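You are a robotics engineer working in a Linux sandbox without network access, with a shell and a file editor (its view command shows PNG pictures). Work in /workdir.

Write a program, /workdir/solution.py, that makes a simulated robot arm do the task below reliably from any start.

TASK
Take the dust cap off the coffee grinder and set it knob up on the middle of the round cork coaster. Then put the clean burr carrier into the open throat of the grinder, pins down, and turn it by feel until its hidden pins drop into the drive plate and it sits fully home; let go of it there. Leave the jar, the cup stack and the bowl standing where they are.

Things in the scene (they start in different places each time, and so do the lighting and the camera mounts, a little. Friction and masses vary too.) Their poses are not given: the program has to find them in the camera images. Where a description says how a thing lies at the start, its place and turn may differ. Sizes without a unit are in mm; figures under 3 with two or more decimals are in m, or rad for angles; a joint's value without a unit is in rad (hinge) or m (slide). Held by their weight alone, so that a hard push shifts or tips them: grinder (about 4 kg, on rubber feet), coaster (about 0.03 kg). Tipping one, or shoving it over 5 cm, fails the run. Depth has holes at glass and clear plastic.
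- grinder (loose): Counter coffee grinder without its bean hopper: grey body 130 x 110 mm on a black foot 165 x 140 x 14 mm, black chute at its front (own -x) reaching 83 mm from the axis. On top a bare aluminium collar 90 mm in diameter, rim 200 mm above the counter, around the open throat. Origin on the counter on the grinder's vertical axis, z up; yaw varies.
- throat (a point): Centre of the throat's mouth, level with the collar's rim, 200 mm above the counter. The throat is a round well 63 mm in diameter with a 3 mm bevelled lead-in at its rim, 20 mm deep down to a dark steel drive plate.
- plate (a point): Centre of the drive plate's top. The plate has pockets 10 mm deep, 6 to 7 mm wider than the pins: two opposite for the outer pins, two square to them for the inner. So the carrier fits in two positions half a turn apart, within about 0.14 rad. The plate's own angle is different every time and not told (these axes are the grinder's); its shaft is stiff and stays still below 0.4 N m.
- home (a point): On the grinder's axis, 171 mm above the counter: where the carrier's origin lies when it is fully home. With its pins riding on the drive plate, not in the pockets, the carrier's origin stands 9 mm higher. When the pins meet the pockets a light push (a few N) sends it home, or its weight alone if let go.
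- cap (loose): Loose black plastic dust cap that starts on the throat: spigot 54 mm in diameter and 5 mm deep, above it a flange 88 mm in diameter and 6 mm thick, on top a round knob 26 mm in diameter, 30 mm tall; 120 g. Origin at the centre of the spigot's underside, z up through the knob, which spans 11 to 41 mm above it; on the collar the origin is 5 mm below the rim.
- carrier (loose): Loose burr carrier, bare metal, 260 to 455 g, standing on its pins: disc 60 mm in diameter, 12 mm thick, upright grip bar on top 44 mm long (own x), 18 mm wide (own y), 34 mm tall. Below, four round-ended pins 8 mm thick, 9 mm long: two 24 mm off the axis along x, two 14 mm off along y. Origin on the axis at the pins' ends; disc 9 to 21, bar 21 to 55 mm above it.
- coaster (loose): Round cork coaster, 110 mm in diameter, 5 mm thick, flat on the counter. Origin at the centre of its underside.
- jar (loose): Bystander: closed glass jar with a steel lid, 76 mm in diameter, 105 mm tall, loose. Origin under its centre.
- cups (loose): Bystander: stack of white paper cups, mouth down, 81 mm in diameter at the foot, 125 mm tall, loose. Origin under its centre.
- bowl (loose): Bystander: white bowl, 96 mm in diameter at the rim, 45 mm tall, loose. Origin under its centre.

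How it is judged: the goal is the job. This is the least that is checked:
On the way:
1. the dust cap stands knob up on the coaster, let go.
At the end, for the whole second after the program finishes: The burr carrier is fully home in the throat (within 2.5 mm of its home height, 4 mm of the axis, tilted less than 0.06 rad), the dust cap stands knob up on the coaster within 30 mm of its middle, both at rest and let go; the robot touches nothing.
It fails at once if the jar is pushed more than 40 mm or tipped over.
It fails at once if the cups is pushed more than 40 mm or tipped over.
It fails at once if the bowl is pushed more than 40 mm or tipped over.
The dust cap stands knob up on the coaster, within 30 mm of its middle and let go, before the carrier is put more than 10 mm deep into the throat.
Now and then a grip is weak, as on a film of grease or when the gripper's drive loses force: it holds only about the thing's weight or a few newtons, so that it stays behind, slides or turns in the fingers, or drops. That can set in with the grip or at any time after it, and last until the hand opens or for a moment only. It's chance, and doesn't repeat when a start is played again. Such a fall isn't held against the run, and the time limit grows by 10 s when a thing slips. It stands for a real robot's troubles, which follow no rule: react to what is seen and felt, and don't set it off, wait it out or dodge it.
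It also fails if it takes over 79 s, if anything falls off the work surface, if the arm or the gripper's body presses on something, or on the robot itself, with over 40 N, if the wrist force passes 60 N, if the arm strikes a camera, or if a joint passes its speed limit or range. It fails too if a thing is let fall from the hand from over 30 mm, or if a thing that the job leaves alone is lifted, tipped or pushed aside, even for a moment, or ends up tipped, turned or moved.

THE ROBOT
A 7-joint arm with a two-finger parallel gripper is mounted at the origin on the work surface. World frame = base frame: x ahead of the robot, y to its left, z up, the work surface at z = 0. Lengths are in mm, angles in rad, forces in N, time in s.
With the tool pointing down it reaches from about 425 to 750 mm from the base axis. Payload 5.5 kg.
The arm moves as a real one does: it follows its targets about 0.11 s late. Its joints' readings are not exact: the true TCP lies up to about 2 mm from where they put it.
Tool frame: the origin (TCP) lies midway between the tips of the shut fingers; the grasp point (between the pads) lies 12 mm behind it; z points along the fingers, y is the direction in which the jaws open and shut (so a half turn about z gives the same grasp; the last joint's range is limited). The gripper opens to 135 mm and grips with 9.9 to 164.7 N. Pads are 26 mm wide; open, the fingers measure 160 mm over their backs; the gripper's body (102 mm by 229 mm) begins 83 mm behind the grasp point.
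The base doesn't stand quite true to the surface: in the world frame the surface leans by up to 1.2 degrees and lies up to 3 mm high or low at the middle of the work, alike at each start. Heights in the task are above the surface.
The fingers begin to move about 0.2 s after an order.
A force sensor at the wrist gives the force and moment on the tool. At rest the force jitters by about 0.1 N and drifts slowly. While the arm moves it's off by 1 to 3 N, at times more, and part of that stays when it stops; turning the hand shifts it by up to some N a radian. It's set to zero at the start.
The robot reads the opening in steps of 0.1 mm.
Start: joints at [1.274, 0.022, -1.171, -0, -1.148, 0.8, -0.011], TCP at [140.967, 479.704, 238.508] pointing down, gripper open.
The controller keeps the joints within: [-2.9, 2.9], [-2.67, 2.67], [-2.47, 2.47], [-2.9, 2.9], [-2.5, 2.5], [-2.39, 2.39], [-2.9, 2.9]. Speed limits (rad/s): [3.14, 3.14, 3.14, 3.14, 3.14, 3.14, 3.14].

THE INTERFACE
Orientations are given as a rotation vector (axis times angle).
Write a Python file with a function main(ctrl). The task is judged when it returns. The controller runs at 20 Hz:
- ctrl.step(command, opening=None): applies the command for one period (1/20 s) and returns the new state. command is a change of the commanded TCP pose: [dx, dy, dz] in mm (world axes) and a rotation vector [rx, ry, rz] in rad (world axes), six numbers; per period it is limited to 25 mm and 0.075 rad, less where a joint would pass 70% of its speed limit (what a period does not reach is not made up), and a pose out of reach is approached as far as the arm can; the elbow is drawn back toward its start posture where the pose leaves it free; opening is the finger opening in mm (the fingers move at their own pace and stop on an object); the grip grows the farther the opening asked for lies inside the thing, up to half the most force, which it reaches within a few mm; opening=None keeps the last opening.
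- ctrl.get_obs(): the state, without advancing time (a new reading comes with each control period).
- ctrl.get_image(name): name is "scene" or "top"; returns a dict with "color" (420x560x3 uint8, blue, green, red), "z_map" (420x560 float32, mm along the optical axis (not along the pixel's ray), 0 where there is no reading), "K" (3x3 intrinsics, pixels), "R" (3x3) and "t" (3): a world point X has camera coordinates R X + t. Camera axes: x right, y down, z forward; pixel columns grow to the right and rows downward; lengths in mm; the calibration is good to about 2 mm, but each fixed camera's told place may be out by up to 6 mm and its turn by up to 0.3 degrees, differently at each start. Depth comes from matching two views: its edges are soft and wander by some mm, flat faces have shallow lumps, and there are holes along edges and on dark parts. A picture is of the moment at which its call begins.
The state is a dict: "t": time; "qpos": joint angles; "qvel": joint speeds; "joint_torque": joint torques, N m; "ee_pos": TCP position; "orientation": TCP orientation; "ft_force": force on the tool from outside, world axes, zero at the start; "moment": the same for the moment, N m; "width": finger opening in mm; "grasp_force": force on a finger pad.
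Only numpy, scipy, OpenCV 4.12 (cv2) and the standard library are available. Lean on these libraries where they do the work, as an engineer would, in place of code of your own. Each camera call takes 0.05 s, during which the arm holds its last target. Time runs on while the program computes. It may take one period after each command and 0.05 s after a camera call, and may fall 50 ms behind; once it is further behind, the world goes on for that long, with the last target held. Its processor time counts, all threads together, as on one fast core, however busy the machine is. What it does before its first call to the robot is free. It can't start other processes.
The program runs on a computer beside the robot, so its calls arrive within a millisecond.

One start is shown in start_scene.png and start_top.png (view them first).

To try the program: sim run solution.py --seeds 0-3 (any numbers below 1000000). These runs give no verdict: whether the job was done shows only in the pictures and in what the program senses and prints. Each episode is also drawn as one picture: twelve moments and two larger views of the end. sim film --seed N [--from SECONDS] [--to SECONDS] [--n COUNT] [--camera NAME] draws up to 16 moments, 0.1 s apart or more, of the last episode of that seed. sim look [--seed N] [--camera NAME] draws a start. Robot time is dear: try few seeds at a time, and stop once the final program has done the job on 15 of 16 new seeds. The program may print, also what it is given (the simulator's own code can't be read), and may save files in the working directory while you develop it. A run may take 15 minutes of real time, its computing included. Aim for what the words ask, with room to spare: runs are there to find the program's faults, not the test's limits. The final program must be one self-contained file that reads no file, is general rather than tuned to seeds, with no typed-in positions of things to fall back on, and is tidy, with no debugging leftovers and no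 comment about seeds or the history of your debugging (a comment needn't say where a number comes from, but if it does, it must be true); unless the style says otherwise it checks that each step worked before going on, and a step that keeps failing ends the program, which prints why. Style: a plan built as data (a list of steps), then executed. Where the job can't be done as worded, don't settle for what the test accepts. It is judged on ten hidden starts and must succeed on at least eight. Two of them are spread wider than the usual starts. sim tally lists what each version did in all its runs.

View /workdir/start_scene.png

View /workdir/start_top.png

```bash
cd /workdir; ls -la; sim --help; sim run --help; nproc; python3 -c "import matplotlib; print(1)"
```

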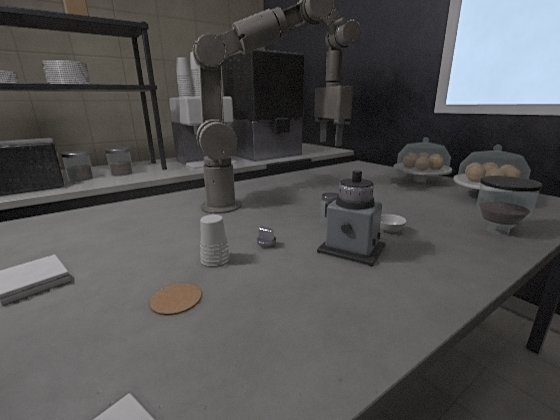

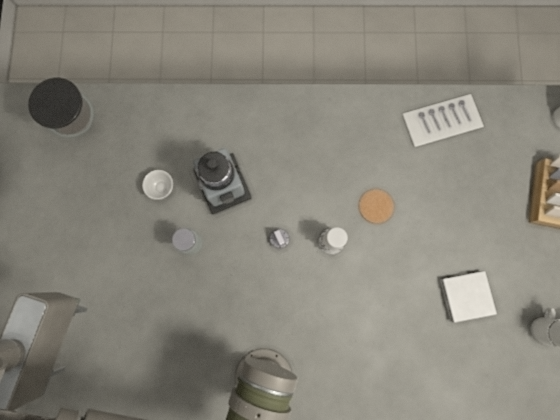

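```text
total 568
drwxr-xr-x  3 agent agent   4096 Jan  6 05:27 .
drwxr-xr-x 23 root  root    4096 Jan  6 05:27 ..
drwxr-xr-x  2 agent agent   4096 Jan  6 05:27 pics
-rw-r--r--  1 agent agent 304677 Jan  1  1970 start_scene.png
-rw-r--r--  1 agent agent 261820 Jan  1  1970 start_top.png
usage: sim [-h] {run,look,film,tally} ...

positional arguments:
  {run,look,film,tally}

options:
  -h, --help            show this help message and exit
usage: sim run [-h] [--seeds SEEDS] [--film] program

positional arguments:
  program

options:
  -h, --help     show this help message and exit
  --seeds SEEDS
  --film
4
Traceback (most recent call last):
  File "<string>", line 1, in <module>
    import matplotlib; print(1)
    ^^^^^^^^^^^^^^^^^
ModuleNotFoundError: No module named 'matplotlib'
```

```bash
cd /workdir; mkdir -p dev; cat > dev/cap.py <<'E'
import numpy as np, pickle, time, os
def main(ctrl):
    o=ctrl.get_obs(); print(o)
    d={'obs':o}
    for n in ('top','scene'):
        d[n]=[ctrl.get_image(n) for _ in range(4)]
        print(n,d[n][0]['K'],d[n][0]['R'],-d[n][0]['R'].T@d[n][0]['t'])
    k=len([f for f in os.listdir('/workdir/dev') if f.startswith('s_')])
    pickle.dump(d,open('/workdir/dev/s_%d_%d.pkl'%(k,int(time.time()*1000)%100000),'wb'))
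E
sim look --help; sim film --help; time sim run dev/cap.py --seeds 0-3; ls dev pics; sim tally
```

```text
usage: sim look [-h] [--seed SEED] [--camera CAMERA]

options:
  -h, --help       show this help message and exit
  --seed SEED
  --camera CAMERA
usage: sim film [-h] [--seed SEED] [--from START] [--to STOP] [--n N]
                [--camera CAMERA]

options:
  -h, --help       show this help message and exit
  --seed SEED
  --from START
  --to STOP
  --n N
  --camera CAMERA
seed 0: ran (1.7 s)
  peaks (forces smoothed over 0.04 s; joint_speed as a share of its limit): {'wrist_N': 0.09, 'joint_speed': 0.0}
  printed:
    {'t': 0.0, 'qpos': array([ 1.27359112e+00,  2.29766617e-02, -1.17156424e+00,  7.43741035e-05,
           -1.14814475e+00,  8.00184033e-01, -1.13892920e-02]), 'qvel': array([-0.00288044, -0.00130933, -0.00248857,  0.00036337,  0.00013519,
            0.00316294,  0.00052256]), 'joint_torque': array([ 2.15097918e-01, -4.08028696e+01,  3.97143074e+01, -1.67358200e+00,
            5.64893253e+00,  2.02656932e-02,  3.46525592e-03]), 'ee_pos': array([140.83600203, 479.39206197, 237.96712111]), 'orientation': array([ 1.88180600e+00, -2.51429431e+00,  1.09550630e-03]), 'ft_force': array([0., 0., 0.]), 'moment': array([-0.00278157, -0.00179922, -0.00418392]), 'grasp_force': 0.0, 'width': 135.219}
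    top [[406.54858945   0.         269.03472457]
     [  0.         406.54858945 215.84572687]
     [  0.           0.           1.        ]] [[ 0.01095615 -0.99992747 -0.00500199]
     [-0.98524205 -0.00994045 -0.170878  ]
     [ 0.17081589  0.00680034 -0.9852795 ]] [ 290.57895187  -43.71062151 1275.99626043]
    scene [[302.13663765   0.         281.60547494]
     [  0.         302.13663765 209.10484672]
     [  0.           0.           1.        ]] [[ 0.60035236  0.79960906  0.01422651]
     [ 0.29442158 -0.20444429 -0.93355153]
     [-0.74356773  0.56464846 -0.35816078]] [1120.49506194 -526.86184606  440.09901579]
seed 1: ran (1.7 s)
  peaks (forces smoothed over 0.04 s; joint_speed as a share of its limit): {'wrist_N': 0.09, 'joint_speed': 0.0}
  printed:
    {'t': 0.0, 'qpos': array([ 1.27359787e+00,  2.29828535e-02, -1.17157367e+00,  6.76490153e-05,
           -1.14814284e+00,  8.00201904e-01, -1.14026462e-02]), 'qvel': array([-0.00245981, -0.00024108,  0.00299935,  0.00285179,  0.00049626,
            0.00097954,  0.00134664]), 'joint_torque': array([ 2.15626334e-01, -4.07989377e+01,  3.97161976e+01, -1.66890149e+00,
            5.65243504e+00,  2.17758250e-02,  3.40369267e-03]), 'ee_pos': array([140.83309677, 479.38237988, 237.95968039]), 'orientation': array([ 1.88181510e+00, -2.51426025e+00,  1.13267573e-03]), 'ft_force': array([0., 0., 0.]), 'moment': array([ 0.00412874, -0.00944636,  0.0027948 ]), 'grasp_force': 0.0, 'width': 135.219}
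    top [[406.54858945   0.         269.03472457]
     [  0.         406.54858945 215.84572687]
     [  0.           0.           1.        ]] [[ 0.01400529 -0.99967705  0.02120509]
     [-0.98430948 -0.01751437 -0.1755793 ]
     [ 0.17589399 -0.01841333 -0.98423689]] [ 290.05025702  -22.93471614 1257.99506069]
    scene [[302.13663765   0.         281.60547494]
     [  0.         302.13663765 209.10484672]
     [  0.           0.           1.        ]] [[ 0.613325    0.78977024 -0.00976811]
     [ 0.3016425  -0.24564561 -0.92123289]
     [-0.72996182  0.56206868 -0.38888886]] [1104.64314203 -506.11624964  440.55379325]
seed 2: ran (1.7 s)
  peaks (forces smoothed over 0.04 s; joint_speed as a share of its limit): {'wrist_N': 0.09, 'joint_speed': 0.0}
  printed:
    {'t': 0.0, 'qpos': array([ 1.27360697e+00,  2.29830847e-02, -1.17156932e+00,  7.37440666e-05,
           -1.14815019e+00,  8.00207324e-01, -1.13981436e-02]), 'qvel': array([ 0.00178911,  0.00090659,  0.00161747, -0.00173366,  0.00014117,
           -0.00048816,  0.00045749]), 'joint_torque': array([ 2.15026985e-01, -4.08025467e+01,  3.97103211e+01, -1.67362489e+00,
            5.65000973e+00,  2.05325469e-02, -7.87734347e-04]), 'ee_pos': array([140.82446366, 479.38033017, 237.96090367]), 'orientation': array([ 1.88181750e+00, -2.51424555e+00,  1.13351973e-03]), 'ft_force': array([0., 0., 0.]), 'moment': array([ 0.00103981,  0.00542474, -0.00295452]), 'grasp_force': 0.0, 'width': 135.219}
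    top [[406.54858945   0.         269.03472457]
     [  0.         406.54858945 215.84572687]
     [  0.           0.           1.        ]] [[ 0.00253655 -0.99933905 -0.03626324]
     [-0.98542508  0.00367015 -0.17007039]
     [ 0.17009107  0.0361661  -0.98476446]] [ 287.86201679  -51.59980941 1259.06903368]
    scene [[302.13663765   0.         281.60547494]
     [  0.         302.13663765 209.10484672]
     [  0.           0.           1.        ]] [[ 0.61639947  0.7870609   0.0242245 ]
     [ 0.28588478 -0.19501866 -0.93820979]
     [-0.73370401  0.58523744 -0.34521813]] [1093.05010876 -500.59345024  434.60036991]
seed 3: ran (1.7 s)
  peaks (forces smoothed over 0.04 s; joint_speed as a share of its limit): {'wrist_N': 0.09, 'joint_speed': 0.0}
  printed:
    {'t': 0.0, 'qpos': array([ 1.27360042e+00,  2.29818690e-02, -1.17157607e+00,  7.29762686e-05,
           -1.14813374e+00,  8.00198344e-01, -1.13960131e-02]), 'qvel': array([ 2.87643822e-04,  1.47429010e-03, -6.73988346e-04, -1.06392660e-03,
           -1.25241088e-03, -2.95403786e-03,  8.23746304e-05]), 'joint_torque': array([ 2.19018906e-01, -4.08008677e+01,  3.97123739e+01, -1.67721572e+00,
            5.64990750e+00,  2.28147304e-02,  4.22430064e-03]), 'ee_pos': array([140.83084129, 479.388637  , 237.95979645]), 'orientation': array([ 1.88181611e+00, -2.51426718e+00,  1.11599676e-03]), 'ft_force': array([0., 0., 0.]), 'moment': array([-0.00274785, -0.00382001, -0.00584146]), 'grasp_force': 0.0, 'width': 135.219}
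    top [[406.54858945   0.         269.03472457]
     [  0.         406.54858945 215.84572687]
     [  0.           0.           1.        ]] [[ 0.013974   -0.99982865 -0.01214108]
     [-0.9914238  -0.01227661 -0.13010819]
     [ 0.12993685  0.01385508 -0.99142547]] [ 317.06720414  -56.58876619 1291.16478728]
    scene [[302.13663765   0.         281.60547494]
     [  0.         302.13663765 209.10484672]
     [  0.           0.           1.        ]] [[ 0.59582942  0.80310127  0.00395698]
     [ 0.27732624 -0.20112232 -0.93948921]
     [-0.75370914  0.56087268 -0.34255565]] [1110.23089606 -500.0154972   434.30549073]
4 run
dev:
cap.py
s_0_30417.pkl
s_1_30445.pkl
s_2_30525.pkl
s_3_30543.pkl

pics:
version 1, dev/cap.py: 4 runs, on seeds 0-3; peak wrist force 0 N, highest fall 0 mm, largest shift of a thing to be left alone 0 mm
The program as it stands hasn't run.

real	0m7.573s
user	0m0.040s
sys	0m0.000s
```

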